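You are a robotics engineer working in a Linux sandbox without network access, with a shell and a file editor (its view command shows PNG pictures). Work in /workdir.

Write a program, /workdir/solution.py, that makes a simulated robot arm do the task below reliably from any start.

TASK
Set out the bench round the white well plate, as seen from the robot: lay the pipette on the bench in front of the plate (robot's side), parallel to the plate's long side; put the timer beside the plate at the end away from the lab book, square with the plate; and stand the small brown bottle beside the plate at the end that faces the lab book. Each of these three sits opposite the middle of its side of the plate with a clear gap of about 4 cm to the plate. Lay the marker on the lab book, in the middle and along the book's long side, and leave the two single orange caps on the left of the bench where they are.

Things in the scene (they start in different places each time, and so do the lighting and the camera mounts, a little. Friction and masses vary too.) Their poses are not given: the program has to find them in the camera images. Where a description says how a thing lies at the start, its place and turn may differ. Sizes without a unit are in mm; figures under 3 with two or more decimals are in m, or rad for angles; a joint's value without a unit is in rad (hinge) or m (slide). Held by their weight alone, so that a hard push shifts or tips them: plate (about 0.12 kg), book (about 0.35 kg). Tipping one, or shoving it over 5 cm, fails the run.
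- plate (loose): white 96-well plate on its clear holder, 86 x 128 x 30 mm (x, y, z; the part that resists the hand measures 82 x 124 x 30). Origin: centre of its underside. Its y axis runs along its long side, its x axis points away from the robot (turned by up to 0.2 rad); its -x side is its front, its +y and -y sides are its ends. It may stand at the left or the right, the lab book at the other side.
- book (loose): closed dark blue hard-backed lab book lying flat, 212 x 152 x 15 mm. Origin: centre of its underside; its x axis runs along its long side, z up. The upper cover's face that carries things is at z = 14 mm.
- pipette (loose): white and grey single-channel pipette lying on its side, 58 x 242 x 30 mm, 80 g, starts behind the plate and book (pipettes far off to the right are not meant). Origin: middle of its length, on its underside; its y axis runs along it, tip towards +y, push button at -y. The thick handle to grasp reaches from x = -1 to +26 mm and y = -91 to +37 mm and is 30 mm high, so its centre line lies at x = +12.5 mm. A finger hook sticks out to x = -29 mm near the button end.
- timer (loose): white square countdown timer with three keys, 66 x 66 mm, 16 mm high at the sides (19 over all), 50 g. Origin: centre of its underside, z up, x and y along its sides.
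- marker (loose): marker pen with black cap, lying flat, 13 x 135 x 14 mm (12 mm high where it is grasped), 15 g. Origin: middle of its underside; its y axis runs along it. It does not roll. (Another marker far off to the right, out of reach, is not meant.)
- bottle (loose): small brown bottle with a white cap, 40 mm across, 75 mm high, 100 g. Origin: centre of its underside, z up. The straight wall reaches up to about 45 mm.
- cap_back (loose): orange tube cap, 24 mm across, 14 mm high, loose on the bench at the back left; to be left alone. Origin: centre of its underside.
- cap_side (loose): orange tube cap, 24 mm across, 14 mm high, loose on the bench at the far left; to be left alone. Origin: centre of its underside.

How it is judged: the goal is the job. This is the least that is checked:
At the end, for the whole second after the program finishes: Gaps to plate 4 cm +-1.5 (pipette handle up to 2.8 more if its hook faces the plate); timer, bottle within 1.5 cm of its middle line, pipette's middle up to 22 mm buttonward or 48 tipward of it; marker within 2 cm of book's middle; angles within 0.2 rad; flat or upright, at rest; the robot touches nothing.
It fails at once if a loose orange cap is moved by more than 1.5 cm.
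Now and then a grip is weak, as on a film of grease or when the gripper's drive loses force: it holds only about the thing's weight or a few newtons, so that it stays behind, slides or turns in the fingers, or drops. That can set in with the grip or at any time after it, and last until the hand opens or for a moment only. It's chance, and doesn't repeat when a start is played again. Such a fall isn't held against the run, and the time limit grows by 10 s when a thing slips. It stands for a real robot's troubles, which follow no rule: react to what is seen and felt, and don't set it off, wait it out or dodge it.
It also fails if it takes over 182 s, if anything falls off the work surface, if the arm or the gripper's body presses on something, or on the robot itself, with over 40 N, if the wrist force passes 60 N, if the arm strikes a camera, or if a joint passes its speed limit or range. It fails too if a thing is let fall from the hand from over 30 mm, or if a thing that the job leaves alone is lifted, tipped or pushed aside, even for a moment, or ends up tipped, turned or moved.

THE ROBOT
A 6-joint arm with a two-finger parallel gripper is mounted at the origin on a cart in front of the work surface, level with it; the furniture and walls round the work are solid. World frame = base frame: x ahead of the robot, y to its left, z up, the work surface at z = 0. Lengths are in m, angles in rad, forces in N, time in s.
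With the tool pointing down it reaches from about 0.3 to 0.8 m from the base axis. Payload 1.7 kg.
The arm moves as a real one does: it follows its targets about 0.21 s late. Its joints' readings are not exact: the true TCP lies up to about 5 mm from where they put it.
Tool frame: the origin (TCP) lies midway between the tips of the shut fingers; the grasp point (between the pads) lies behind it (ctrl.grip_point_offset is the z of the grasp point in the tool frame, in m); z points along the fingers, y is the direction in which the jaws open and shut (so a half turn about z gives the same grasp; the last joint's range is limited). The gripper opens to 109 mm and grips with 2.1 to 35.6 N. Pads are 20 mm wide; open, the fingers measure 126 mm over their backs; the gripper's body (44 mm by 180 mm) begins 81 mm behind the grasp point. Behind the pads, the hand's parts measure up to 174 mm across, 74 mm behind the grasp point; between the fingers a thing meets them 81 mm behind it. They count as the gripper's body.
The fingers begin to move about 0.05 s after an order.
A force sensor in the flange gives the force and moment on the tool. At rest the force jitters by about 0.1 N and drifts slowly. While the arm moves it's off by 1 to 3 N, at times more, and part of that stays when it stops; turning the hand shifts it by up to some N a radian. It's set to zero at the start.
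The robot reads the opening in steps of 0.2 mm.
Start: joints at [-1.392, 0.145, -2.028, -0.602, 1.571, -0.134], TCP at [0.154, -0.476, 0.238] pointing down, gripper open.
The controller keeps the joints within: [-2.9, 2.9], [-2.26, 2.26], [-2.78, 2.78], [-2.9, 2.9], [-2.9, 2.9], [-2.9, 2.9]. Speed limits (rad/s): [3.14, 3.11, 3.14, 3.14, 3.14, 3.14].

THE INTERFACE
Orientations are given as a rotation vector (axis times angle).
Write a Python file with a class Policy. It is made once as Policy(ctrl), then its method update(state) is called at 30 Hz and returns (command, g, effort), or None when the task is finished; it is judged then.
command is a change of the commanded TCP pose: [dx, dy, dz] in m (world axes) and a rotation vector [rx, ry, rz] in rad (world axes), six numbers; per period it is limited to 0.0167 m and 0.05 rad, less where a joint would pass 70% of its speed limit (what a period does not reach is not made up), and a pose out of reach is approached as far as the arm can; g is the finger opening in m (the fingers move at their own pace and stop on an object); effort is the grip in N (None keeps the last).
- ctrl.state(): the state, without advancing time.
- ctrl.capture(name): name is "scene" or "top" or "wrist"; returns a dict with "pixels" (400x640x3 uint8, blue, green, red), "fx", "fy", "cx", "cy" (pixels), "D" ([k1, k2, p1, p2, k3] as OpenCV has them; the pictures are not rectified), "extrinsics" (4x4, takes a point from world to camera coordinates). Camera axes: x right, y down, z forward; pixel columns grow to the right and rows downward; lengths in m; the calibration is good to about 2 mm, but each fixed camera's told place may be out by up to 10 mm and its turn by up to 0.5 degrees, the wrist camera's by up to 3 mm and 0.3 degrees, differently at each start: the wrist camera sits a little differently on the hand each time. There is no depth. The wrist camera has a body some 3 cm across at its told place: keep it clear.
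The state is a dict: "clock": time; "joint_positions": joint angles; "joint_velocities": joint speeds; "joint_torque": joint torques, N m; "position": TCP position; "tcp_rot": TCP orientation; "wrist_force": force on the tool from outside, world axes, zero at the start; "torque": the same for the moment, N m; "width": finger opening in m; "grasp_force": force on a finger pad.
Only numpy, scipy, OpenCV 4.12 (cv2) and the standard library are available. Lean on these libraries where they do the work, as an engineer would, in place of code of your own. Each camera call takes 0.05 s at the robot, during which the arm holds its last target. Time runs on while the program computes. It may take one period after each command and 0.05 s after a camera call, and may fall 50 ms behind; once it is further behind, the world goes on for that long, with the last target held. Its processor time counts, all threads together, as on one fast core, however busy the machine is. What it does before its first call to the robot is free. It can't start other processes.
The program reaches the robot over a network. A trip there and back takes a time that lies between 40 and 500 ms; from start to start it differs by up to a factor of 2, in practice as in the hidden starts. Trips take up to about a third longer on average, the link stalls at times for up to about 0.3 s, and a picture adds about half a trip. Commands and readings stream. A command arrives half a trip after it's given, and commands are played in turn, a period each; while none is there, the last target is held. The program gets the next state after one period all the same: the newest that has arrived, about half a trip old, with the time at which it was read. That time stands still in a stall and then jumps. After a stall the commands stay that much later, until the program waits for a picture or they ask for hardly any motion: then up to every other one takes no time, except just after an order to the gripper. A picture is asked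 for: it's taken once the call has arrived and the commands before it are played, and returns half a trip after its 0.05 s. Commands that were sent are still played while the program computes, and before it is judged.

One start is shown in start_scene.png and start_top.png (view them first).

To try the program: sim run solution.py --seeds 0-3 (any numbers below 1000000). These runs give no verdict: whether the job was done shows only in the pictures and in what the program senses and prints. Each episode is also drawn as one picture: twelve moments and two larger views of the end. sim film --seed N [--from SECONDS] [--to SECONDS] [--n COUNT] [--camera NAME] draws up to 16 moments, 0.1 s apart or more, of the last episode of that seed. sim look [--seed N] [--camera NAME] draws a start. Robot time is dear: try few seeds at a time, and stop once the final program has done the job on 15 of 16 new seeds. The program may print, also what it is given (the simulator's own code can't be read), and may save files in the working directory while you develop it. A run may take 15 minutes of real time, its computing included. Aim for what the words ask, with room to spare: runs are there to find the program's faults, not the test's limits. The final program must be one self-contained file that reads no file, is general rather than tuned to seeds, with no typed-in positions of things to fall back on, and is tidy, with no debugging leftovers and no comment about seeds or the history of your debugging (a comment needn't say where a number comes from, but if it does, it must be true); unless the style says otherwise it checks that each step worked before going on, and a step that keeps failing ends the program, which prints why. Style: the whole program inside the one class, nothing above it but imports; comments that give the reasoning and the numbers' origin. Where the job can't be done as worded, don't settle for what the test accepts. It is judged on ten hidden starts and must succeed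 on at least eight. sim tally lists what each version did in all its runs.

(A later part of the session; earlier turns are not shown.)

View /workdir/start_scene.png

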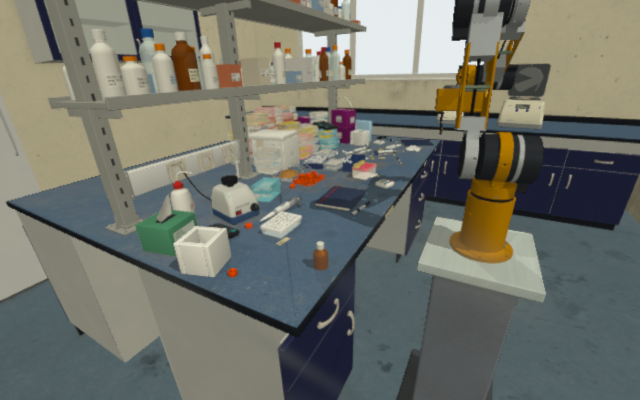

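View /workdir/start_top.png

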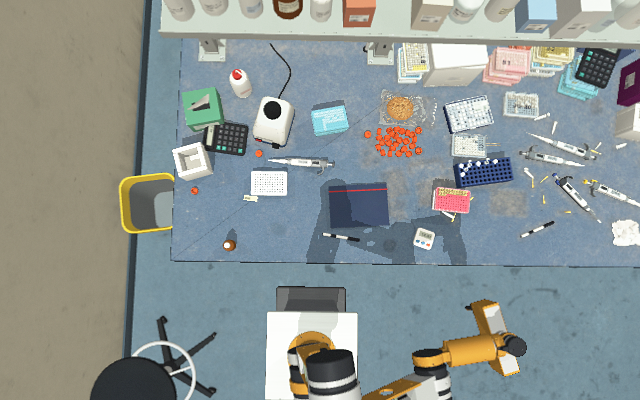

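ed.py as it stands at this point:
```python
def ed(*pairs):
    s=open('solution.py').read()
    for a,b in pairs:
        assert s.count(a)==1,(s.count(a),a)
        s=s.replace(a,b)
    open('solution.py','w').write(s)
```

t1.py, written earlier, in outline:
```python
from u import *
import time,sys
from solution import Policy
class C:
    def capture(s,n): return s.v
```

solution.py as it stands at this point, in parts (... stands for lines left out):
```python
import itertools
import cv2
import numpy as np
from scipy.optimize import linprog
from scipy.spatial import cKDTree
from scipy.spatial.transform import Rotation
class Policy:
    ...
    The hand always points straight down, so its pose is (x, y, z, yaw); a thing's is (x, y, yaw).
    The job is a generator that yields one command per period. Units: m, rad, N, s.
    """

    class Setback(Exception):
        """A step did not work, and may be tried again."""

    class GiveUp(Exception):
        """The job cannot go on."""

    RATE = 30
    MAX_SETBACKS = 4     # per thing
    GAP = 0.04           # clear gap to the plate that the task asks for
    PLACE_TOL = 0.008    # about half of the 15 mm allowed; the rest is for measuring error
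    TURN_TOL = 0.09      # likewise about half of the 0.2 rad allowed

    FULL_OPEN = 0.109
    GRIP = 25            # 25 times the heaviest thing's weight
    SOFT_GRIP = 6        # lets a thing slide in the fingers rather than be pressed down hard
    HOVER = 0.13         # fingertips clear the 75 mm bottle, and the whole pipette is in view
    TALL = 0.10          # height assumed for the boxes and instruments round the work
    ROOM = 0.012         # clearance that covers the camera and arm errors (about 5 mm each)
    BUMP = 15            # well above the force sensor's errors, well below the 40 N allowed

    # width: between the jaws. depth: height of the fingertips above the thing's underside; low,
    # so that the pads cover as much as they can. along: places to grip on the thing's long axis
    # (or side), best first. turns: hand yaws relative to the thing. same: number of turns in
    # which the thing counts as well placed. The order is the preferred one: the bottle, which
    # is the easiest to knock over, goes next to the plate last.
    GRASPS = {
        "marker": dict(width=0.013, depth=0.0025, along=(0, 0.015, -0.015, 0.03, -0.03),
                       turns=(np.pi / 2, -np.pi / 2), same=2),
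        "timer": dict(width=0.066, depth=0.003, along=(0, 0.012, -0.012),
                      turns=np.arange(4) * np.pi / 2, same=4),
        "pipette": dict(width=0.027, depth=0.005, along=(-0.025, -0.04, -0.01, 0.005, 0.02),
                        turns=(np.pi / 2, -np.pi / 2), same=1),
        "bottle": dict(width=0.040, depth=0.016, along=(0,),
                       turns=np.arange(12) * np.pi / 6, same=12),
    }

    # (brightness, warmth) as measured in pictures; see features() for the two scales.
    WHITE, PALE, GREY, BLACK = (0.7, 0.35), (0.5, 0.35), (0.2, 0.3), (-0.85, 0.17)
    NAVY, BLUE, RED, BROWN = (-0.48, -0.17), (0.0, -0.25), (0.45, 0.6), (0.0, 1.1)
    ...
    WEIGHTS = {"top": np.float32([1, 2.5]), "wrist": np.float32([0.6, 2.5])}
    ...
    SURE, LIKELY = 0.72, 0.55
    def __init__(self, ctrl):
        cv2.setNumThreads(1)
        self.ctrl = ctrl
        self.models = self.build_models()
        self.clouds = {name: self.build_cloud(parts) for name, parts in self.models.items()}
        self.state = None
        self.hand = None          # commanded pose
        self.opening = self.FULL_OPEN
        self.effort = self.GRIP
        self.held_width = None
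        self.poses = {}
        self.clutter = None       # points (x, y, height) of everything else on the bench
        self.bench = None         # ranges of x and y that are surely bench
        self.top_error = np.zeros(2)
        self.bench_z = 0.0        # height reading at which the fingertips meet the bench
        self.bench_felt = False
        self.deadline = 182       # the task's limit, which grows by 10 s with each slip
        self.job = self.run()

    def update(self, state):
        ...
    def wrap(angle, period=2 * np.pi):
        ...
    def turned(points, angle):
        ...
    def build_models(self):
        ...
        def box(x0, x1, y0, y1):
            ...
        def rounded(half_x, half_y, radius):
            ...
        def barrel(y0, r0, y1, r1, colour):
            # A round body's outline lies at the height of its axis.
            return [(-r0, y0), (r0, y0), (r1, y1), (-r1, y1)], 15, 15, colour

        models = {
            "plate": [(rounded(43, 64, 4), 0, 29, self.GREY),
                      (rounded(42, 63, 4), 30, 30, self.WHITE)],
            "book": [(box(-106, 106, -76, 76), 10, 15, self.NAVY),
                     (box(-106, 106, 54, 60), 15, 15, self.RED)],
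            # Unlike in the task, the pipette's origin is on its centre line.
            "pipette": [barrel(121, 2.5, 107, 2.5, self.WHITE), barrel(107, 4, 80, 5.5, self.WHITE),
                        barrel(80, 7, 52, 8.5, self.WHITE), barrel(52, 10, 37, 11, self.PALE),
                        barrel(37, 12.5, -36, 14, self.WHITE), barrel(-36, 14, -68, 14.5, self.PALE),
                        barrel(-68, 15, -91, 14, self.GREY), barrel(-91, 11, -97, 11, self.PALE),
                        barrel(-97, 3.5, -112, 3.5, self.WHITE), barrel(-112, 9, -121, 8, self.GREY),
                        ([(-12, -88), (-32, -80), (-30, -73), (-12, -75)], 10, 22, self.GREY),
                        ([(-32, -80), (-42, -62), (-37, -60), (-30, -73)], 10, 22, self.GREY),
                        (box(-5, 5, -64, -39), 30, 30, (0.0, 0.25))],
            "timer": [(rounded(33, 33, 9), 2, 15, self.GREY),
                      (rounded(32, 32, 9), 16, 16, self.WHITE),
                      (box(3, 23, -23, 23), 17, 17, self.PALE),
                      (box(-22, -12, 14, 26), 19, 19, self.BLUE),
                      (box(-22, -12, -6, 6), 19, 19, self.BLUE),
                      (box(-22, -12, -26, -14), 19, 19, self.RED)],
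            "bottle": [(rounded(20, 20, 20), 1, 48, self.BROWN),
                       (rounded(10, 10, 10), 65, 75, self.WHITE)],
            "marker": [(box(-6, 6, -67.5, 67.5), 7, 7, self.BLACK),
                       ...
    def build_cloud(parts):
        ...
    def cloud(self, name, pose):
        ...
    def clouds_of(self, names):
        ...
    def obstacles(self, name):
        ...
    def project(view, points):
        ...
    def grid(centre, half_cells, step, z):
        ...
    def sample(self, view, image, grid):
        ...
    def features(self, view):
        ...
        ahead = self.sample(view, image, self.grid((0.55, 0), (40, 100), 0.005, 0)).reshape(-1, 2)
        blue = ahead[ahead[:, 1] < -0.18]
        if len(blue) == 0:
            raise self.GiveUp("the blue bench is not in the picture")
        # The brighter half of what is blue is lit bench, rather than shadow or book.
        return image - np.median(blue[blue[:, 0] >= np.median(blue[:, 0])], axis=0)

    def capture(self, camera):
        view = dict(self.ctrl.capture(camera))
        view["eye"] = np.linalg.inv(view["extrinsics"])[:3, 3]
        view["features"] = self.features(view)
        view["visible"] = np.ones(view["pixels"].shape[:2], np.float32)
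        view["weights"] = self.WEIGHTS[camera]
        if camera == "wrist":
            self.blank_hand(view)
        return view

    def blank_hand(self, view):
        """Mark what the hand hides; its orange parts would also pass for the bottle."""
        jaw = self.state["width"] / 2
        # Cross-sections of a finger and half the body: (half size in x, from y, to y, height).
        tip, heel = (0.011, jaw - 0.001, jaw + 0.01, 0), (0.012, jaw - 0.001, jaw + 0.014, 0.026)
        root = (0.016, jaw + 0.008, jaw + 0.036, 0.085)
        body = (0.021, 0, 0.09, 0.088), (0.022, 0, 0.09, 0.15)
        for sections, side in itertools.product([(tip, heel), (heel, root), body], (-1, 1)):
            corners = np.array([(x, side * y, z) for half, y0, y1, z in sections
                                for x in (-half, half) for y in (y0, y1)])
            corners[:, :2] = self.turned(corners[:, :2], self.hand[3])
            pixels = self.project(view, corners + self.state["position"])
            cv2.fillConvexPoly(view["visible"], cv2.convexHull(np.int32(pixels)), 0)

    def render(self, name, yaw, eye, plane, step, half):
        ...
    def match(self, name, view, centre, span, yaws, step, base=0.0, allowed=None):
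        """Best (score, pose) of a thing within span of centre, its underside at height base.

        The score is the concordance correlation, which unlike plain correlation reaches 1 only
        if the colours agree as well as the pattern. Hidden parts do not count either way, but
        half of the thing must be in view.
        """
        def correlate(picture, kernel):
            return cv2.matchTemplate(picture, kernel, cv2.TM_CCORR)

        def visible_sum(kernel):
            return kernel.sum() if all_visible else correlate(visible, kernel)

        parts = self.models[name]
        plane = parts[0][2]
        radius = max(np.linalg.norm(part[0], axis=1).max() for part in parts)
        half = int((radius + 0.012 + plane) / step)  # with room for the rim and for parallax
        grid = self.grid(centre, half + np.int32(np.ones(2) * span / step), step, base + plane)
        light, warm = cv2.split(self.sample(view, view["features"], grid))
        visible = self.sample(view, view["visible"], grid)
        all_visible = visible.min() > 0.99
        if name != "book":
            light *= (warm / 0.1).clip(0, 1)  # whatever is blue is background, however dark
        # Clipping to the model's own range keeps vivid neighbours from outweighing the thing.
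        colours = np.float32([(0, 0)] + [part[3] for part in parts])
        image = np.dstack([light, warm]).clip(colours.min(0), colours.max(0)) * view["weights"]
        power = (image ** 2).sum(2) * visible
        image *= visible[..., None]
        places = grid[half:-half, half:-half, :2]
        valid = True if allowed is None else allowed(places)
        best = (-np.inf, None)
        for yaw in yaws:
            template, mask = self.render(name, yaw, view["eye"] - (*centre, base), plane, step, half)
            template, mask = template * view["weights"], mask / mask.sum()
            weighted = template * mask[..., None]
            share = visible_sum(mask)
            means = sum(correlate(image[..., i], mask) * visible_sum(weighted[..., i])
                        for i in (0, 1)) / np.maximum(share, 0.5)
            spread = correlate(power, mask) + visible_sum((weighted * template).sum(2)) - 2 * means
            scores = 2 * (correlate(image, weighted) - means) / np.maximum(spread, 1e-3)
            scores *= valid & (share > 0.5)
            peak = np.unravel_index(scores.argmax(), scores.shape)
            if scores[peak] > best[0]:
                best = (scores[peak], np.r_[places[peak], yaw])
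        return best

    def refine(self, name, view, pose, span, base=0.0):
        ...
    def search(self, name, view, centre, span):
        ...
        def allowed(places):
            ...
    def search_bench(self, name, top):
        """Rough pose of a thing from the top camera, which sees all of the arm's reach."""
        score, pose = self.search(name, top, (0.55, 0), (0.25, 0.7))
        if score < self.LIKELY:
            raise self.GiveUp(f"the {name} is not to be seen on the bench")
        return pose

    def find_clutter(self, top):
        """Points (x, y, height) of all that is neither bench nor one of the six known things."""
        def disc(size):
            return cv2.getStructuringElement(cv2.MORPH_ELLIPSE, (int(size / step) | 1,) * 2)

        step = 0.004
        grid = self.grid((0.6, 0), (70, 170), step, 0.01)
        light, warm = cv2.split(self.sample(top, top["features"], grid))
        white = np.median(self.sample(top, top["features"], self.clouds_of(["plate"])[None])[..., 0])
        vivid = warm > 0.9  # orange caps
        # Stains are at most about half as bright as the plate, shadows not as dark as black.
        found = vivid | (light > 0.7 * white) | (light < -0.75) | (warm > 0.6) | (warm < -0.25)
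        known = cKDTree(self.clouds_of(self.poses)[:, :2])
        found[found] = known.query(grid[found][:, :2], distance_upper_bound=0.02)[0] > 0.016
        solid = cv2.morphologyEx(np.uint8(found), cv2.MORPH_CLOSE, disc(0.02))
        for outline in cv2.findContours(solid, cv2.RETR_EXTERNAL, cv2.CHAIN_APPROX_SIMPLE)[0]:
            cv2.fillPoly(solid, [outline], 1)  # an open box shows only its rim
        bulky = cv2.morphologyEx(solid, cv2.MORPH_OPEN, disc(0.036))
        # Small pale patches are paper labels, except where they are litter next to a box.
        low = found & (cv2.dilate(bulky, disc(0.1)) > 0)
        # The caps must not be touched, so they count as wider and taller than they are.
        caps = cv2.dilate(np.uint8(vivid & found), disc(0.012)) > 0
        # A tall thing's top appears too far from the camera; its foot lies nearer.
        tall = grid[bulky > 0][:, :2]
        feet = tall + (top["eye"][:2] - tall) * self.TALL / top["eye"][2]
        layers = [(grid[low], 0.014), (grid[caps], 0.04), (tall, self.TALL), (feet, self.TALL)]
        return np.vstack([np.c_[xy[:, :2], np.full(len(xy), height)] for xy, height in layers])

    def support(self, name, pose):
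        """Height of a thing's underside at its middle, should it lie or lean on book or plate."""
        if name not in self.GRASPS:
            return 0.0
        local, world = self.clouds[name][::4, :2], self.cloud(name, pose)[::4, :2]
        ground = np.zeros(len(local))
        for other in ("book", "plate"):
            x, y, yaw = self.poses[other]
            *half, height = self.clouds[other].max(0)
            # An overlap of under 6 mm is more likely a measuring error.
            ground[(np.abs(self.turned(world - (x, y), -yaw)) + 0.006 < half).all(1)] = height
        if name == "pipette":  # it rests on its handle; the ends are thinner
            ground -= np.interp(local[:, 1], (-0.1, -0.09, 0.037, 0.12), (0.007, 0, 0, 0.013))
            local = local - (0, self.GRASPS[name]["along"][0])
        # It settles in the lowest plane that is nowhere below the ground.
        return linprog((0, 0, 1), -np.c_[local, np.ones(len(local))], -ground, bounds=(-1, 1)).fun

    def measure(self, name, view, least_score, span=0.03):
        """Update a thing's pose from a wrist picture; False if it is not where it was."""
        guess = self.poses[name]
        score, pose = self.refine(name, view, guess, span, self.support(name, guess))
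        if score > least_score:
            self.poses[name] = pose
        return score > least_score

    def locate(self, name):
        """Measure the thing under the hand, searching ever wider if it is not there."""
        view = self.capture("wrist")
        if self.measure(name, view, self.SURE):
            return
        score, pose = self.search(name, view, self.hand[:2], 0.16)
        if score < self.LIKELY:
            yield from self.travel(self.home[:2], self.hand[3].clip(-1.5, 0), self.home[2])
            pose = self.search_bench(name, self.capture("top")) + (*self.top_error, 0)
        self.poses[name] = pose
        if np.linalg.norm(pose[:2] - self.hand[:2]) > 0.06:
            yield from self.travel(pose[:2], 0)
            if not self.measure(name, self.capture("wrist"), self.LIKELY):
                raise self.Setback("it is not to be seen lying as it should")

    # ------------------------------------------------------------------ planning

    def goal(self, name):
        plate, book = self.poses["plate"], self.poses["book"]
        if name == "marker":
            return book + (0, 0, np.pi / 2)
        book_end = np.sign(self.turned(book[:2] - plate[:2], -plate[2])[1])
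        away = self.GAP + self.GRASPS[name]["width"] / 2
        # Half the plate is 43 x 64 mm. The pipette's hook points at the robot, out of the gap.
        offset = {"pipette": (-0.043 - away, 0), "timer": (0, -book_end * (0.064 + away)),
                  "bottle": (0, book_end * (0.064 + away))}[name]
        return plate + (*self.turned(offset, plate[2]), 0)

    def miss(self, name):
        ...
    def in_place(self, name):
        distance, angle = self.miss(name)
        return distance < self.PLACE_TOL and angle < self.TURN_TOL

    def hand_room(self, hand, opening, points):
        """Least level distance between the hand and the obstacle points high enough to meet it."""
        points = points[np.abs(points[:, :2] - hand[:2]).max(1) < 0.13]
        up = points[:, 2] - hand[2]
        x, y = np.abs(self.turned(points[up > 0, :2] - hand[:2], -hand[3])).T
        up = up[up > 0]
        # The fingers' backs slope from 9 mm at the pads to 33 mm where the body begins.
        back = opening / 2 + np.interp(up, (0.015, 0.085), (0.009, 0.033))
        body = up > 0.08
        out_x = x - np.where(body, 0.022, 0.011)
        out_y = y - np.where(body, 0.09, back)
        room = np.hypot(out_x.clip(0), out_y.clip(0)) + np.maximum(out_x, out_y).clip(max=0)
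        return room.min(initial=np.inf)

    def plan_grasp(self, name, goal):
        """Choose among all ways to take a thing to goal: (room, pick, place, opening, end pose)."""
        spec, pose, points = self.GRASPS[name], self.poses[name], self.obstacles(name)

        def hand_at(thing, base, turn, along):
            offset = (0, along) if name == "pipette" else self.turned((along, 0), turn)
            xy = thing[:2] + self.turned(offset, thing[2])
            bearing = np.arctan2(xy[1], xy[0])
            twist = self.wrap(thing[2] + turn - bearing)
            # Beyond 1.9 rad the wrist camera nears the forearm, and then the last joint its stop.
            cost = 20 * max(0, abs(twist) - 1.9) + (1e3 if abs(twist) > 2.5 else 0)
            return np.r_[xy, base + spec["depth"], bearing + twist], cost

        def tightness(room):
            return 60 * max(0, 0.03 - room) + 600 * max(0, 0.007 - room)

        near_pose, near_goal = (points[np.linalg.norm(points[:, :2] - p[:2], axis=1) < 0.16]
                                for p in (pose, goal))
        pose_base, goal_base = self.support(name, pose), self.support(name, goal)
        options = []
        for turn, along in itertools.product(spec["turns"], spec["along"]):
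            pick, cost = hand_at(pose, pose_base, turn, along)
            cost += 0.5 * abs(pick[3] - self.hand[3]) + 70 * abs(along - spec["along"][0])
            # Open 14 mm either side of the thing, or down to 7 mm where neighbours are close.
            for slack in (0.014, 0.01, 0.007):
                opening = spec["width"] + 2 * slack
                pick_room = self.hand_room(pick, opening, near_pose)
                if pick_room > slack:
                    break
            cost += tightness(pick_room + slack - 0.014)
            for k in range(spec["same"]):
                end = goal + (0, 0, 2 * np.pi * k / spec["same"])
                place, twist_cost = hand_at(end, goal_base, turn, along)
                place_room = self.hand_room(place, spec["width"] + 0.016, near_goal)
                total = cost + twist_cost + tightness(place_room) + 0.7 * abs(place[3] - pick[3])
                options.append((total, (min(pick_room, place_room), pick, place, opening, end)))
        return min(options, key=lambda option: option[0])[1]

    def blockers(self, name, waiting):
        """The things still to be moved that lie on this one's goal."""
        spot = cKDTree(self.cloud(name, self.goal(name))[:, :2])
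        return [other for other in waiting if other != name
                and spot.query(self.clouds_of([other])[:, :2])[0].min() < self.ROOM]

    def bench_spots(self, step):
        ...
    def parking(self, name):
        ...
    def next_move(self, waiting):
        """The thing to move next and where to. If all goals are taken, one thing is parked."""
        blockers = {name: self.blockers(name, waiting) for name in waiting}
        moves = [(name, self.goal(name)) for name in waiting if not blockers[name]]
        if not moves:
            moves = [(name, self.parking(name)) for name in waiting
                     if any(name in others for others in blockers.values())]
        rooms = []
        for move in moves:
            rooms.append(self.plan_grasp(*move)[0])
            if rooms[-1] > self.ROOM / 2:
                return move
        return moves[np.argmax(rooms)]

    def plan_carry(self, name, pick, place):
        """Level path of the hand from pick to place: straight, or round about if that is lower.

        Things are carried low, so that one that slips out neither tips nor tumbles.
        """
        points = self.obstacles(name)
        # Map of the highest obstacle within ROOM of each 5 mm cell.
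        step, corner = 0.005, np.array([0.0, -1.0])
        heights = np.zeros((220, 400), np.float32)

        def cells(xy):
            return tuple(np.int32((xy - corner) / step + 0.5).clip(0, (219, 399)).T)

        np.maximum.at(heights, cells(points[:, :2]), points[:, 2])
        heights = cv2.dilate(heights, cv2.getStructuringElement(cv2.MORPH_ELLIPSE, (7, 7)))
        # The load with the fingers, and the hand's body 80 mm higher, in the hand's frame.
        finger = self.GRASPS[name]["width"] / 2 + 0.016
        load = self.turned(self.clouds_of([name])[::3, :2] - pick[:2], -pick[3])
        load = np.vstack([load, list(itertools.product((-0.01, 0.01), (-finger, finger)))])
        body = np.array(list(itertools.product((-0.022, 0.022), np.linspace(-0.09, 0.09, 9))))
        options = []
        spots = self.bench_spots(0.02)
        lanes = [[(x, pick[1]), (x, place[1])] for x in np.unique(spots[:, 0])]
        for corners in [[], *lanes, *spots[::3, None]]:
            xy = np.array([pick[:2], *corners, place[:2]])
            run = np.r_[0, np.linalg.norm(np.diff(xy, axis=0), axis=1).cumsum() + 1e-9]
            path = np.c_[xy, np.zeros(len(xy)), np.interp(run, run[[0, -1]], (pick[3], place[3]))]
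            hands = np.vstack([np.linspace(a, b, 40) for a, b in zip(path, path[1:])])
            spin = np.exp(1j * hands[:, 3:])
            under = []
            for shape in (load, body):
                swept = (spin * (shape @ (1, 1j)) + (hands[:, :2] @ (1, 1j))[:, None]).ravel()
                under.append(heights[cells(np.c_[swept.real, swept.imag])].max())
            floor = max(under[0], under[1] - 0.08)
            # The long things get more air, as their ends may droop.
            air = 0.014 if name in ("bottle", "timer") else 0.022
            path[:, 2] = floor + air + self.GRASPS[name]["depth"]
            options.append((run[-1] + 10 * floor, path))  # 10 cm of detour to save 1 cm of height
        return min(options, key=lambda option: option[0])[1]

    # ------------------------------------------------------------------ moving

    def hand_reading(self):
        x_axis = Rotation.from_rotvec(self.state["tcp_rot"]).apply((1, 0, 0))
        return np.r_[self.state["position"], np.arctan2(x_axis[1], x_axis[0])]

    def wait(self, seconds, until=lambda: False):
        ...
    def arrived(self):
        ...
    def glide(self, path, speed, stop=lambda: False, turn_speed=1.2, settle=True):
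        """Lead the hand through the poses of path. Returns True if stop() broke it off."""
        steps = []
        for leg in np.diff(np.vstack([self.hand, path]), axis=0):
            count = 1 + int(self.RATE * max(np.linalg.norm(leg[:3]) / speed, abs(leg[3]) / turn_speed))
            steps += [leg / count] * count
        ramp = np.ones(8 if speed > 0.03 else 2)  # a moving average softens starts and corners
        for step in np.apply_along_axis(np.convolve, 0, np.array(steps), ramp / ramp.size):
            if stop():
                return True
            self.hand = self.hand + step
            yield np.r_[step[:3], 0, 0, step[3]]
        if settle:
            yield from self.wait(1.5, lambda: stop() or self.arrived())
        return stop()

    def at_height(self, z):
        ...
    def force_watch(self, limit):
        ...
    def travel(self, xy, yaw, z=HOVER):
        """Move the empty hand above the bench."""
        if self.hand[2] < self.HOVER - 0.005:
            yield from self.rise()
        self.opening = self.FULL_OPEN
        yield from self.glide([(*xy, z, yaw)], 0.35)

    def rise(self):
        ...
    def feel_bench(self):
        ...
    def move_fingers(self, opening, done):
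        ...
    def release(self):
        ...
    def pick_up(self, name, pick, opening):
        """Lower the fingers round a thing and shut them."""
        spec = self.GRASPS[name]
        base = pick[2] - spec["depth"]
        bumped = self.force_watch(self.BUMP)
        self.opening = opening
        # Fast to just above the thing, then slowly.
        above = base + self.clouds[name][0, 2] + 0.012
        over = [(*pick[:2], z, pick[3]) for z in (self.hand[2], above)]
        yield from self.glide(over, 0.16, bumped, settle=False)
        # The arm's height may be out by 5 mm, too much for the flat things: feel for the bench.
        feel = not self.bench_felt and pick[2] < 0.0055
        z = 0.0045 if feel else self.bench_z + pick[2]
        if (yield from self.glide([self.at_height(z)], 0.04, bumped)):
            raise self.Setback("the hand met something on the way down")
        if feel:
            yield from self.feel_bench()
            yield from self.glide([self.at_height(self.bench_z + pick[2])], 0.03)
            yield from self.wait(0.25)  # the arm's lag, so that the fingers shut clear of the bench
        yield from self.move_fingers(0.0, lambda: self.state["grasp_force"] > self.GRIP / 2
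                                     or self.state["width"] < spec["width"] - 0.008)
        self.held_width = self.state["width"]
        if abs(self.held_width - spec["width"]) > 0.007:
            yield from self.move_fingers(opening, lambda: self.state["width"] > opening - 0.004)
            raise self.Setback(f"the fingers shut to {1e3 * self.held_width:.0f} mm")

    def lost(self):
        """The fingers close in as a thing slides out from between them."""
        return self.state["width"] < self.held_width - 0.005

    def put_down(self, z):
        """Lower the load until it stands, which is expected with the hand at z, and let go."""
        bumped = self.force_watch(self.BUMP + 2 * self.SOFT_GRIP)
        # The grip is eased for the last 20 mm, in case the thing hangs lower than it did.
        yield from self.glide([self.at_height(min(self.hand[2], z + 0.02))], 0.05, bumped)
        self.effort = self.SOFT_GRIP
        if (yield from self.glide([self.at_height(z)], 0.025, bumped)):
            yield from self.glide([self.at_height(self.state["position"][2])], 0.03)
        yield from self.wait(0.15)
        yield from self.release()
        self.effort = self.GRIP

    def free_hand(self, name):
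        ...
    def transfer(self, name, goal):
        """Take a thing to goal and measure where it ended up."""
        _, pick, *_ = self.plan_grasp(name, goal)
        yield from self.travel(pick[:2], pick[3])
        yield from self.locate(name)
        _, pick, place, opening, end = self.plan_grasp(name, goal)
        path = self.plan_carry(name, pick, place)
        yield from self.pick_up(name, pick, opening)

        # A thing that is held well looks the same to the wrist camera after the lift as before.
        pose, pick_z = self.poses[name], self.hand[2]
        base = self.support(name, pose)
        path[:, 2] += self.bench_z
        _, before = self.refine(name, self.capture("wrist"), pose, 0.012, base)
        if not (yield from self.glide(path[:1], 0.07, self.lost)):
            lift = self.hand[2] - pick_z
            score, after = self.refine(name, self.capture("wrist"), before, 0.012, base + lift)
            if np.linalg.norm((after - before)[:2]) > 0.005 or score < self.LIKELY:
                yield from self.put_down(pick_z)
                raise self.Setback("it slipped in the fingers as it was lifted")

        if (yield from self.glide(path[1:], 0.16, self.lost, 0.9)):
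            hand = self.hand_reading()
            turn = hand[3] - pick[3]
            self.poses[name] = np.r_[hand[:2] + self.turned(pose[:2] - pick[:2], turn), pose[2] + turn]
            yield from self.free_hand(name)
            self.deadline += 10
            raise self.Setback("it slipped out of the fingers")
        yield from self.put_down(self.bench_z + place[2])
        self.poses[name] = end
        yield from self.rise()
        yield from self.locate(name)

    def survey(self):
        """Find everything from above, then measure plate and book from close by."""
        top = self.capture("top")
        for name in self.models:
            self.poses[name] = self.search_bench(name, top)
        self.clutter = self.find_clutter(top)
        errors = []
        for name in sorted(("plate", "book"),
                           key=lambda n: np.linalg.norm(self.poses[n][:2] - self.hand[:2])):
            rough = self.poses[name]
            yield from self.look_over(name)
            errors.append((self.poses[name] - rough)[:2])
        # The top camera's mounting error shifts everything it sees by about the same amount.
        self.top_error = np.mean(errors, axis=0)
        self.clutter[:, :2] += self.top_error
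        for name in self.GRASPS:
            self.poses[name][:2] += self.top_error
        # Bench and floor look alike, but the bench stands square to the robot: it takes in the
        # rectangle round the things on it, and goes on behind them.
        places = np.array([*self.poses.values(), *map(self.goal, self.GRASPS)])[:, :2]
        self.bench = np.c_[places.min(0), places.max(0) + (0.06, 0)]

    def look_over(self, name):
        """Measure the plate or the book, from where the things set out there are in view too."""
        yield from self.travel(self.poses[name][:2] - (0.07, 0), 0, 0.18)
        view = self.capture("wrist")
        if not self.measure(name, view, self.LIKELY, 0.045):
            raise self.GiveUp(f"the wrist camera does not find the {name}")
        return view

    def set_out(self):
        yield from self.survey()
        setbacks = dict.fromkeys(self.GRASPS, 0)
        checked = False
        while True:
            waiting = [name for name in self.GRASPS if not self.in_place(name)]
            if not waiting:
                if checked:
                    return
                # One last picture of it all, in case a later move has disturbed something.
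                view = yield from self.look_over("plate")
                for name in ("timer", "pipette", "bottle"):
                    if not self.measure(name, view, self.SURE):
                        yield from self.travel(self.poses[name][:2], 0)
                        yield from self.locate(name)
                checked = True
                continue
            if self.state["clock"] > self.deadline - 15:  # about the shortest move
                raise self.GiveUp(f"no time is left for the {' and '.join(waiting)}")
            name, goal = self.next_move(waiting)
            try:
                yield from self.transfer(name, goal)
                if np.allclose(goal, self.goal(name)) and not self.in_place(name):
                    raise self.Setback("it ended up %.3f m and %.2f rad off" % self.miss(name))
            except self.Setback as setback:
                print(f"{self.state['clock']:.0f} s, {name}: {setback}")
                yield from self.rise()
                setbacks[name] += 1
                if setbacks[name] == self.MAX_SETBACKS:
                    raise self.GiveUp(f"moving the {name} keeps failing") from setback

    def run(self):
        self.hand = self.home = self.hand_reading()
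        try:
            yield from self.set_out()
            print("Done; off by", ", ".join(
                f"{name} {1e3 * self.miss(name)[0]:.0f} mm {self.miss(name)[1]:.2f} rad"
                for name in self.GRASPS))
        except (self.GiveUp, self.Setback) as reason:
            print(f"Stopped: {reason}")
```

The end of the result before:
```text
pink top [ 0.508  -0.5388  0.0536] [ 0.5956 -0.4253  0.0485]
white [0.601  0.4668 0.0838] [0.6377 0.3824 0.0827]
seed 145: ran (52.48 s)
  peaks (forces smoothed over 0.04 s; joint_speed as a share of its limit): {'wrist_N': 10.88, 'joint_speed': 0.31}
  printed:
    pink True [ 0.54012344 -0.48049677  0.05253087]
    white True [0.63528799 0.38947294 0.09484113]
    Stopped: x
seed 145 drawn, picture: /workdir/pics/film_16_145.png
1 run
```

```bash
cd /workdir; python3 - <<'E'
from ed import ed
s=open('solution.py').read()
def between(a,b): return s[s.index(a):s.index(b)]
ed(
(between("    def find_clutter","    def support"),'''    def find_clutter(self, view, centre, half_cells, step):
        """Points (x, y, height) of all that is neither bench nor one of the six known things."""
        def disc(size):
            return cv2.getStructuringElement(cv2.MORPH_ELLIPSE, (int(size / step) | 1,) * 2)

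        grid = self.grid(centre, half_cells, step, 0.01)
        light, warm = cv2.split(self.sample(view, view["features"], grid))
        vivid = warm > 0.9  # the orange caps
        # Stains are at most about half as bright as the plate, shadows not as dark as black.
        found = (light > 0.7 * self.white_level) | (light < -0.75) | (warm > 0.6) | (warm < -0.25)
        if view["camera"] == "wrist":
            # Shaded white plastic has the colour of the stains, but from close by not their grain.
            patch = np.ones((5, 5), np.uint8)
            grain = cv2.morphologyEx(cv2.blur(warm, (2, 2)), cv2.MORPH_GRADIENT, patch)
            found &= (light > -0.75) | (warm < -0.25)  # the hand's shadow can be very dark
            found |= cv2.dilate(np.uint8((grain < 0.02) & (warm > 0.15)), patch) > 0
            found &= self.sample(view, view["visible"], grid) > 0.99
        known = cKDTree(self.clouds_of(self.poses)[:, :2])
        found[found] = known.query(grid[found][:, :2], distance_upper_bound=0.02)[0] > 0.016
        solid = cv2.morphologyEx(np.uint8(found), cv2.MORPH_CLOSE, disc(5 * step))
        for outline in cv2.findContours(solid, cv2.RETR_EXTERNAL, cv2.CHAIN_APPROX_SIMPLE)[0]:
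            cv2.fillPoly(solid, [outline], 1)  # an open box shows only its rim
        bulky = cv2.morphologyEx(solid, cv2.MORPH_OPEN, disc(0.036))
        bulky = cv2.dilate(bulky, disc(0.018)) & solid  # gives it back its corners
        # Small pale patches are paper labels, except where they are litter next to a box.
        low = found & (light > 0.7 * self.white_level) & (cv2.dilate(bulky, disc(0.08)) > 0)
        # A tall thing's top appears too far from the camera; its foot lies nearer.
        tall = grid[bulky > 0][:, :2]
        feet = tall + (view["eye"][:2] - tall) * self.TALL / view["eye"][2]
        # The caps count as taller than they are, which gives them a wide berth.
        layers = [(grid[low], 0.014), (grid[found & vivid], 0.04), (tall, self.TALL), (feet, self.TALL)]
        return np.vstack([np.c_[xy[:, :2], np.full(len(xy), height)] for xy, height in layers])

'''),
(between("    def capture(self","    def blank_hand"),'''    def capture(self, camera):
        view = dict(self.ctrl.capture(camera), camera=camera)
        view["visible"] = np.ones(view["pixels"].shape[:2], np.float32)
        placement = np.linalg.inv(view["extrinsics"])
        if camera == "wrist":
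            placement[:2, 3] -= self.turned(self.wrist_error, self.hand[3])
            view["extrinsics"] = np.linalg.inv(placement)
            self.blank_hand(view)
        view["eye"] = placement[:3, 3]
        view["features"] = self.features(view)
        return view

'''),
('.clip(colours.min(0), colours.max(0)) * view["weights"]','.clip(colours.min(0), colours.max(0)) * weights'),
('template * view["weights"]','template * weights'),
('''        parts = self.models[name]
        plane''','''        parts, weights = self.models[name], self.WEIGHTS[view["camera"]]
        plane'''),
('''        self.top_error = np.zeros(2)
''','''        self.shifts = {}          # how far a goal is moved to keep clear of the clutter
        self.no_room = []         # things whose goal is taken up by clutter
        self.white_level = None   # brightness of the plate
        self.top_error = np.zeros(2)    # what to add to places seen by the top camera
        self.wrist_error = np.zeros(2)  # error of the wrist camera's told place, in hand axes
'''),
('''            "marker": [(box(-6''','''            "fallen bottle": [(box(-20, 20, -37, 16), 20, 20, self.BROWN),
                              (box(-10, 10, 26, 38), 20, 20, self.WHITE)],
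            "marker": [(box(-6'''),
(between("    def locate(self","    # ------------------------------------------------------------------ planning"),'''    def locate(self, name):
        """Measure the thing under the hand, searching ever wider if it is not there."""
        view = self.capture("wrist")
        if name in self.astray or not self.measure(name, view, self.SURE):
            score, pose = self.search(name, view, self.hand[:2], 0.16)
            if score < self.LIKELY:
                yield from self.travel(self.home[:2], self.home[3], self.home[2])
                pose = self.search_bench(name, self.capture("top")) + (*self.top_error, 0)
            self.poses[name] = pose
            if np.linalg.norm(pose[:2] - self.hand[:2]) > 0.06:
                yield from self.travel(pose[:2], 0)
                view = self.capture("wrist")
                if not self.measure(name, view, self.LIKELY):
                    raise self.Setback("it is not to be seen lying as it should")
        if name == "bottle":
            upright, fallen = (self.search(model, view, self.poses[name][:2], 0.03)[0]
                               for model in ("bottle", "fallen bottle"))
            if fallen > upright:
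                raise self.GiveUp("the bottle has fallen over")
        self.astray.discard(name)

'''),
('''        self.white_level = None ''','''        self.astray = set()       # things that have slipped and may lie in any turn
        self.white_level = None '''),
('''        return plate + (*self.turned(offset, plate[2]), 0)
''','''        return plate + (*self.turned(np.add(offset, self.shifts.get(name, 0)), plate[2]), 0)

    def clearance(self, name, pose):
        """Distance from the rectangle round a thing to the clutter; negative if they overlap."""
        outline = np.vstack([part[0] for part in self.models[name]])
        near = self.clutter[np.abs(self.clutter[:, :2] - pose[:2]).max(1) < 0.16, :2]
        local = self.turned(near - pose[:2], -pose[2])
        out = np.maximum(outline.min(0) - local, local - outline.max(0))
        return (np.linalg.norm(out.clip(0), axis=1) + out.max(1).clip(max=0)).min(initial=np.inf)

    def make_room(self, name):
        """Shift a goal as little as will keep it off the clutter, or find that nothing will."""
        goal = self.goal(name)
        options = []
        for shift in itertools.product(np.linspace(-self.MAX_SHIFT, self.MAX_SHIFT, 13), repeat=2):
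            room = self.clearance(name, goal + (*self.turned(shift, goal[2]), 0))
            # 5 mm of air is worth a shift of up to 8 mm; only contact is worth more.
            cost = np.dot(shift, shift) / 0.016 + max(0, 0.005 - room) + 4 * max(0, -room)
            options.append((cost, room, shift))
        _, room, shift = min(options)
        if room < -0.002:  # the clutter's outline errs on the safe side by about that much
            self.no_room.append(name)
        elif np.linalg.norm(shift) > 0.001:
            self.shifts[name] = np.array(shift)
            print(f"The {name} goes {1e3 * np.linalg.norm(shift):.0f} mm from its proper place, "
                  "to keep clear of something that stands there.")
'''),
('''        return distance < self.PLACE_TOL and angle < self.TURN_TOL
''','''        goal = self.goal(name)
        # A shifted goal has used up most of the allowance on one side.
        off = self.turned((self.poses[name] - goal)[:2], -goal[2]) + self.shifts.get(name, 0)
        return (distance < self.PLACE_TOL and angle < self.TURN_TOL
                and np.abs(off).max() < self.MAX_SHIFT + 0.002)
'''),
('''    TURN_TOL = ''','''    MAX_SHIFT = 0.012    # furthest a goal may give way to clutter, along either side of the plate
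    TURN_TOL = '''),
('# likewise about half','# about half'),
(between("        for turn, along in itertools","            # Open 14 mm"),'''        # The tall things can also be gripped higher up, which takes the fingers over the book.
        raises = (0, 0.013) if self.clouds[name][0, 2] > 0.025 else (0,)
        for turn, along, raised in itertools.product(spec["turns"], spec["along"], raises):
            pick, cost = hand_at(pose, pose_base + raised, turn, along)
            cost += 0.5 * abs(pick[3] - self.hand[3])
            cost += 70 * abs(along - spec["along"][0]) + 200 * raised
'''),
('hand_at(end, goal_base, turn, along)','hand_at(end, goal_base + raised, turn, along)'),
('body = up > 0.08\n','body = up > 0.083\n'),
('''        blockers = {name: self.blockers(name, waiting) for name in waiting}''','''        movable = waiting + self.no_room
        blockers = {name: self.blockers(name, movable) for name in waiting}'''),
('self.parking(name)) for name in waiting','self.parking(name)) for name in movable'),
('def blockers(self, name, waiting):','def blockers(self, name, movable):'),
('for other in waiting if other != name','for other in movable if other != name'),
('The things still to be moved that lie','Those of the movable things that lie'),
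(between("        options = []\n        spots = self.bench_spots","    # ------------------------------------------------------------------ moving"),'''        load, body = load @ (1, 1j), body @ (1, 1j)

        def highest_under(shape, hands):
            swept = np.exp(1j * hands[:, 3:]) * shape + (hands[:, :2] @ (1, 1j))[:, None]
            return heights[cells(np.dstack([swept.real, swept.imag]))].max(0)

        spots = self.bench_spots(0.02)
        lanes = [[(x, pick[1]), (x, place[1])] for x in np.unique(spots[:, 0])]
        options = []
        for corners in [[], *lanes, *spots[::3, None]]:
            xy = np.array([pick[:2], *corners, place[:2]])
            run = np.r_[0, np.linalg.norm(np.diff(xy, axis=0), axis=1).cumsum()]
            stations = np.linspace(0, run[-1], 80)
            path = np.linspace(pick, place, 80)
            path[:, :2] = np.transpose([np.interp(stations, run, axis) for axis in xy.T])
            floor = np.maximum(highest_under(load, path), highest_under(body, path) - 0.08)
            # Ramps of 45 degrees that end 35 mm short of an obstacle, as the arm rounds corners.
            floor = (floor - (np.abs(stations - stations[:, None]) - 0.035).clip(0)).max(1)
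            # Once up, the hand never sinks so far that it could come down on a dropped load.
            to_come = np.maximum.accumulate(floor[::-1])[::-1].clip(self.clouds[name][0, 2])
            path[:, 2] = np.minimum(np.maximum.accumulate(floor), to_come)
            # 10 cm of detour is worth about 1 cm of height.
            options.append((run[-1] + 5 * (path[:, 2].max() + path[:, 2].mean()), path))
        path = min(options, key=lambda option: option[0])[1]
        air = 0.014 if name == "bottle" else 0.022  # more for things whose ends may droop
        path[:, 2] += air + pick[2] - self.support(name, self.poses[name])
        return path

'''),
('"""Level path of the hand','"""Path of the hand'),
(between("        steps = []\n","            if stop():\n                return True\n            self.hand"),'''        poses = np.vstack([self.hand, path])
        legs = np.diff(poses, axis=0)
        times = np.r_[0, np.maximum(np.linalg.norm(legs[:, :3], axis=1) / speed,
                                    np.abs(legs[:, 3]) / turn_speed).cumsum()]
        ticks = np.linspace(0, times[-1], 2 + int(times[-1] * self.RATE))
        ramp = np.ones(8 if speed > 0.03 else 2)  # a moving average softens starts and corners
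        for step in np.transpose([np.convolve(np.diff(np.interp(ticks, times, axis)), ramp / ramp.size)
                                  for axis in poses.T]):
'''),
('''        yield from self.glide([(*xy, z, yaw)], 0.35)
''','''        path = np.linspace(self.hand, (*xy, z, yaw), 12)[1:]
        # A long straight line would cut too close to the arm's own base.
        path[:-1, :2] *= (0.36 / np.linalg.norm(path[:-1, :2], axis=1, keepdims=True)).clip(1)
        yield from self.glide(path, 0.35)
'''),
('SOFT_GRIP = 6 ','SOFT_GRIP = 8 '),
('width=0.013, depth','width=0.013, side=0.012, depth'),('width=0.066, depth','width=0.066, side=0.016, depth'),
('width=0.027, depth','width=0.027, side=0.029, depth'),('width=0.040, depth','width=0.040, side=0.045, depth'),
(between("    # width: between the jaws.","    GRASPS = {"),'''    # width: between the jaws.  side: height of the faces that are gripped.
    # depth: height of the fingertips above the underside; low, so that the pads cover much.
    # along: places to grip along the thing, best first.  turns: hand yaws relative to the thing.
    # same: number of turns in which it counts as well placed.
    # The order is the preferred one: the bottle, easiest to knock over, goes to the plate last.
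'''),
(between("    def put_down(self","    def look_over"),'''    def weak(self):
        return self.state["grasp_force"] < self.effort / 2

    def put_down(self, name, base, z):
        """Lower the load on to a surface at height base, which brings the hand to z, and let go."""
        bumped = self.force_watch(self.BUMP + 2 * self.SOFT_GRIP)

        def trouble():
            return bumped() or self.lost()

        def lower(height, speed):
            height = min(self.hand[2], self.bench_z + max(z, height))
            return self.glide([self.at_height(height)], speed, trouble)

        # If the load drops out, the fingers shut above it and would be driven into it. So the
        # fingertips creep from just above its height until they are surely beside it. The grip is
        # eased first, in case the load hangs lower than it did and lands early.
        stopped = yield from lower(base + self.clouds[name][0, 2] + 0.0015, 0.06)
        self.effort = self.SOFT_GRIP
        if (stopped or (yield from self.wait(0.6, trouble))
                or (yield from lower(base + self.GRASPS[name]["side"] - 0.003, 0.003))
                or (yield from lower(z, 0.025))):
            yield from self.glide([self.at_height(self.state["position"][2])], 0.03)
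        yield from self.wait(0.15)
        yield from self.release()
        self.effort = self.GRIP

    def free_hand(self, name):
        """After a slip: should the fingers still have the thing by an edge, set it down here."""
        yield from self.wait(1.5, self.arrived)
        if (yield from self.wait(0.6, lambda: self.state["width"] < 0.003)):
            return
        points = self.obstacles(name)
        near = np.linalg.norm(points[:, :2] - self.hand[:2], axis=1) < self.held_width / 2 + 0.025
        top = self.support(name, self.poses[name]) + self.clouds[name][0, 2]
        z = self.bench_z + max(top, points[near, 2].max(initial=0)) + 0.003
        yield from self.glide([self.at_height(min(z, self.hand[2]))], 0.025, self.force_watch(self.BUMP))
        yield from self.release()

    def lift(self, name, pick, top):
        """Raise the load to the hand pose top, and make sure that it came along."""
        pose, start_z = self.poses[name], self.hand[2]
        base = self.support(name, pose)
        # A thing that is held well looks the same to the wrist camera after the lift as before.
        _, before = self.refine(name, self.capture("wrist"), pose, 0.012, base)
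        if not (yield from self.glide([top], 0.07, lambda: self.lost() or self.weak())):
            view = self.capture("wrist")
            score, after = self.refine(name, view, before, 0.012, base + self.hand[2] - start_z)
            if score > self.LIKELY and np.linalg.norm((after - before)[:2]) < 0.005:
                return
        yield from self.put_down(name, base, pick[2])
        raise self.Slip("the grip did not hold in the lift")

    def carry(self, name, pick, path):
        """Take the load along its path; if the grip fails, put it down where the bench is clear."""
        pose = self.poses[name]
        depth = pick[2] - self.support(name, pose)

        def failing():
            # The path is lower than 25 mm only over bare bench.
            return self.lost() or (self.weak() and self.hand[2] - self.bench_z - depth < 0.025)

        if (yield from self.glide(path, 0.16, failing, 0.9)):
            turn = self.hand[3] - pick[3]
            self.poses[name] = np.r_[self.hand[:2] + self.turned(pose[:2] - pick[:2], turn), pose[2] + turn]
            yield from self.wait(1.5, self.arrived)
            yield from self.free_hand(name) if self.lost() else self.put_down(name, 0, depth)
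            raise self.Slip("the grip did not hold on the way")

    def transfer(self, name, goal):
        """Take a thing to goal and measure where it ended up."""
        _, pick, *_ = self.plan_grasp(name, goal)
        yield from self.travel(pick[:2], pick[3])
        yield from self.locate(name)
        _, pick, place, opening, end = self.plan_grasp(name, goal)
        if self.hand_room(pick, opening, self.clouds_of(n for n in self.poses if n != name)) < -0.001:
            raise self.Setback("there is no room for the fingers beside it")
        # Next to clutter a thing comes down 8 mm further off, and goes the rest just above the bench.
        sidestep = np.zeros(4)
        if name in self.shifts and np.allclose(goal, self.goal(name)):
            shift = self.turned(self.shifts[name], goal[2])
            sidestep[:2] = 0.008 * shift / np.linalg.norm(shift)
        path = self.plan_carry(name, pick, place + sidestep)
        yield from self.pick_up(name, pick, opening)
        path[:, 2] += self.bench_z
        yield from self.lift(name, pick, path[0])
        yield from self.carry(name, pick, path)
        yield from self.put_down(name, self.support(name, goal), place[2], -sidestep)
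        self.poses[name] = end
        yield from self.rise()
        yield from self.locate(name)

    def survey(self):
        """Find everything from above, then measure plate, book and tight goals from close by."""
        top = self.capture("top")
        for name in ("plate", "book", *self.GRASPS):
            self.poses[name] = self.search_bench(name, top)
        plate = self.sample(top, top["features"], self.clouds_of(["plate"])[None])
        self.white_level = np.median(plate[..., 0])
        self.clutter = self.find_clutter(top, (0.6, 0), (70, 170), 0.004)
        rough = dict(self.poses)
        yield from self.look_over("plate")
        yield from self.calibrate_wrist()
        yield from self.look_over("book")
        # The top camera's mounting error shifts everything it sees by about the same amount.
        self.top_error = np.mean([(self.poses[n] - rough[n])[:2] for n in ("plate", "book")], axis=0)
        self.clutter[:, :2] += self.top_error
        for name in self.GRASPS:
            self.poses[name][:2] += self.top_error
        # Bench and floor look alike, but the bench stands square to the robot: it takes in the
        # rectangle round the things on it, and goes on behind them.
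        places = np.array([*self.poses.values(), *map(self.goal, self.GRASPS)])[:, :2]
        self.bench = np.c_[places.min(0), places.max(0) + (0.06, 0)]
        for name in ("timer", "pipette", "bottle"):
            if self.clearance(name, self.goal(name)) < 0.02:
                yield from self.inspect_goal(name)
                self.make_room(name)

    def calibrate_wrist(self):
        """Measure the plate again with the hand turned: the camera's error turns with the hand."""
        first = self.poses["plate"]
        yaw = np.copysign(np.pi / 2, first[1])
        yield from self.travel(first[:2], yaw, 0.15)
        if not self.measure("plate", self.capture("wrist"), self.LIKELY):
            raise self.GiveUp("the wrist camera does not find the plate")
        change = self.turned(np.eye(2), yaw).T - np.eye(2)
        # 3 mm and 0.3 degrees add up to no more than 5 mm on the bench.
        self.wrist_error = np.linalg.solve(change, (self.poses["plate"] - first)[:2]).clip(-0.005, 0.005)
        self.poses["plate"] = first - (*self.wrist_error, 0)

    def inspect_goal(self, name):
        """Map the clutter round a goal afresh.

        The camera goes straight above the goal's outer edge: there an upright wall is seen edge
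        on, so that its unknown height does not matter.
        """
        goal = self.goal(name)[:2]
        outward = goal - self.poses["plate"][:2]
        edge = goal + outward / np.linalg.norm(outward) * self.GRASPS[name]["width"] * 0.4
        yield from self.travel(edge - self.CAMERA, 0, self.LOOK)
        fresh = self.find_clutter(self.capture("wrist"), goal, (70, 90), 0.002)
        self.clutter = np.vstack([self.clutter[np.abs(self.clutter[:, :2] - goal).max(1) > 0.07],
                                  fresh[np.abs(fresh[:, :2] - goal).max(1) < 0.09]])

'''),
('def put_down(self, name, base, z):','def put_down(self, name, base, z, sidestep=0):'),
('''                or (yield from lower(z, 0.025))):''','''                or (np.any(sidestep) and (yield from slide_in()))
                or (yield from lower(z, 0.025))):'''),
('''        # If the load drops out,''','''        def slide_in():
            skim = self.at_height(self.bench_z + z + 0.002)
            return self.glide([skim, skim + sidestep], 0.012, trouble)

        # If the load drops out,'''),
('self.poses[name][:2] - (0.07, 0), 0, 0.18)','self.poses[name][:2] - self.CAMERA + (0.01, 0), 0, self.LOOK)'),
('''    TALL = ''','''    LOOK = 0.18          # the whole book is in view, or the plate with the things round it
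    CAMERA = (0.081, 0.023)  # wrist camera's place beside the fingertips at yaw 0
    TALL = '''),
('''    class GiveUp''','''    class Slip(Setback):
        """The grip did not hold."""

    class GiveUp'''),
('''                yield from self.rise()
                setbacks''','''                if isinstance(setback, self.Slip):
                    self.astray.add(name)
                    self.deadline += 10
                yield from self.rise()
                setbacks'''),
('for name in self.GRASPS if not self.in_place(name)]','for name in self.GRASPS\n                       if name not in self.no_room and (name in self.astray or not self.in_place(name))]'),
('if not self.measure(name, view, self.SURE):\n                        yield','if name not in self.no_room and not self.measure(name, view, self.SURE):\n                        yield'),
('''            yield from self.set_out()
''','''            yield from self.set_out()
            if self.no_room:
                raise self.GiveUp(f"something stands where the {' and '.join(self.no_room)} should go; "
                                  "the rest is set out")
'''),
('        base = pick[2] - spec["depth"]\n','        base = self.support(name, self.poses[name])\n'),
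)
E
cat > t4.py <<'E'
from t1 import *
import glob
rows=[]
for f in sorted(glob.glob('d/c*.pkl')):
    V,g,P,e=pickle.load(open(f,'rb'));r=[]
    for w in V[2:]:
        p=Policy(c);p.poses=P;c.v=w;eye=np.linalg.inv(w['extrinsics'])[:3,3];p.hand=np.r_[eye-(.081,.023,.161),0];p.state=dict(width=.109,position=p.hand[:3]);p.white_level=.7
        v=p.capture('wrist');p.clutter=cl=p.find_clutter(v,g[:2],(70,90),.002);t=time.time();print(f,p.clearance('timer',g));p.make_room('timer');print(p.shifts,p.no_room,time.time()-t)
        im=w['pixels'].copy()
        for q,h in zip(np.int32(p.project(v,cl*(1,1,0)+(0,0,.01))),cl[:,2]): cv2.circle(im,tuple(q),0,(255,0,0) if h>.05 else (0,255,0))
        r.append(im)
    rows.append(np.hstack(r))
cv2.imwrite('m.png',np.vstack(rows))
E
python3 t4.py
sed -i "s/(('pink',(0.54,-0.48),.085,.035),('white',(0.635,0.39),.115,.085))/(('v',(0.765,0.14),.135,.06),('teal',(0.79,-0.05),.1,.05))/" p4.py; sim run p4.py --seeds 145
```

View /workdir/m.png

```text
d/c2964.pkl -0.013140438551121687
The timer goes 12 mm from its proper place, to keep clear of something that stands there.
{'timer': array([ 0.   , -0.012])} [] 0.37430453300476074
d/c2964.pkl -0.013140438551121687
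The timer goes 12 mm from its proper place, to keep clear of something that stands there.
{'timer': array([ 0.   , -0.012])} [] 0.16718363761901855
d/c2964.pkl -0.013140438551121687
The timer goes 12 mm from its proper place, to keep clear of something that stands there.
{'timer': array([ 0.   , -0.012])} [] 0.09418439865112305
d/c3317.pkl -0.013977762329496431
The timer goes 12 mm from its proper place, to keep clear of something that stands there.
{'timer': array([ 0.   , -0.012])} [] 0.1883525848388672
d/c3317.pkl 0.010511014152441392
{} [] 0.21028614044189453
d/c3317.pkl -0.001581205523358116
The timer goes 6 mm from its proper place, to keep clear of something that stands there.
{'timer': array([ 0.   , -0.006])} [] 0.2444145679473877
d/c3419.pkl -0.032923003752364295
{} ['timer'] 0.27474331855773926
d/c3419.pkl -0.032923003752364295
{} ['timer'] 0.2768557071685791
d/c3419.pkl -0.032469225915097114
{} ['timer'] 0.2812840938568115
seed 145: ran (53.01 s)
  peaks (forces smoothed over 0.04 s; joint_speed as a share of its limit): {'wrist_N': 9.8, 'joint_speed': 0.43}
  printed:
    v True [0.76532071 0.13955676 0.1124972 ]
    teal True [ 0.79022376 -0.05047603  0.06639481]
    Stopped: x
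seed 145 drawn, picture: /workdir/pics/film_17_145.png
1 run
```

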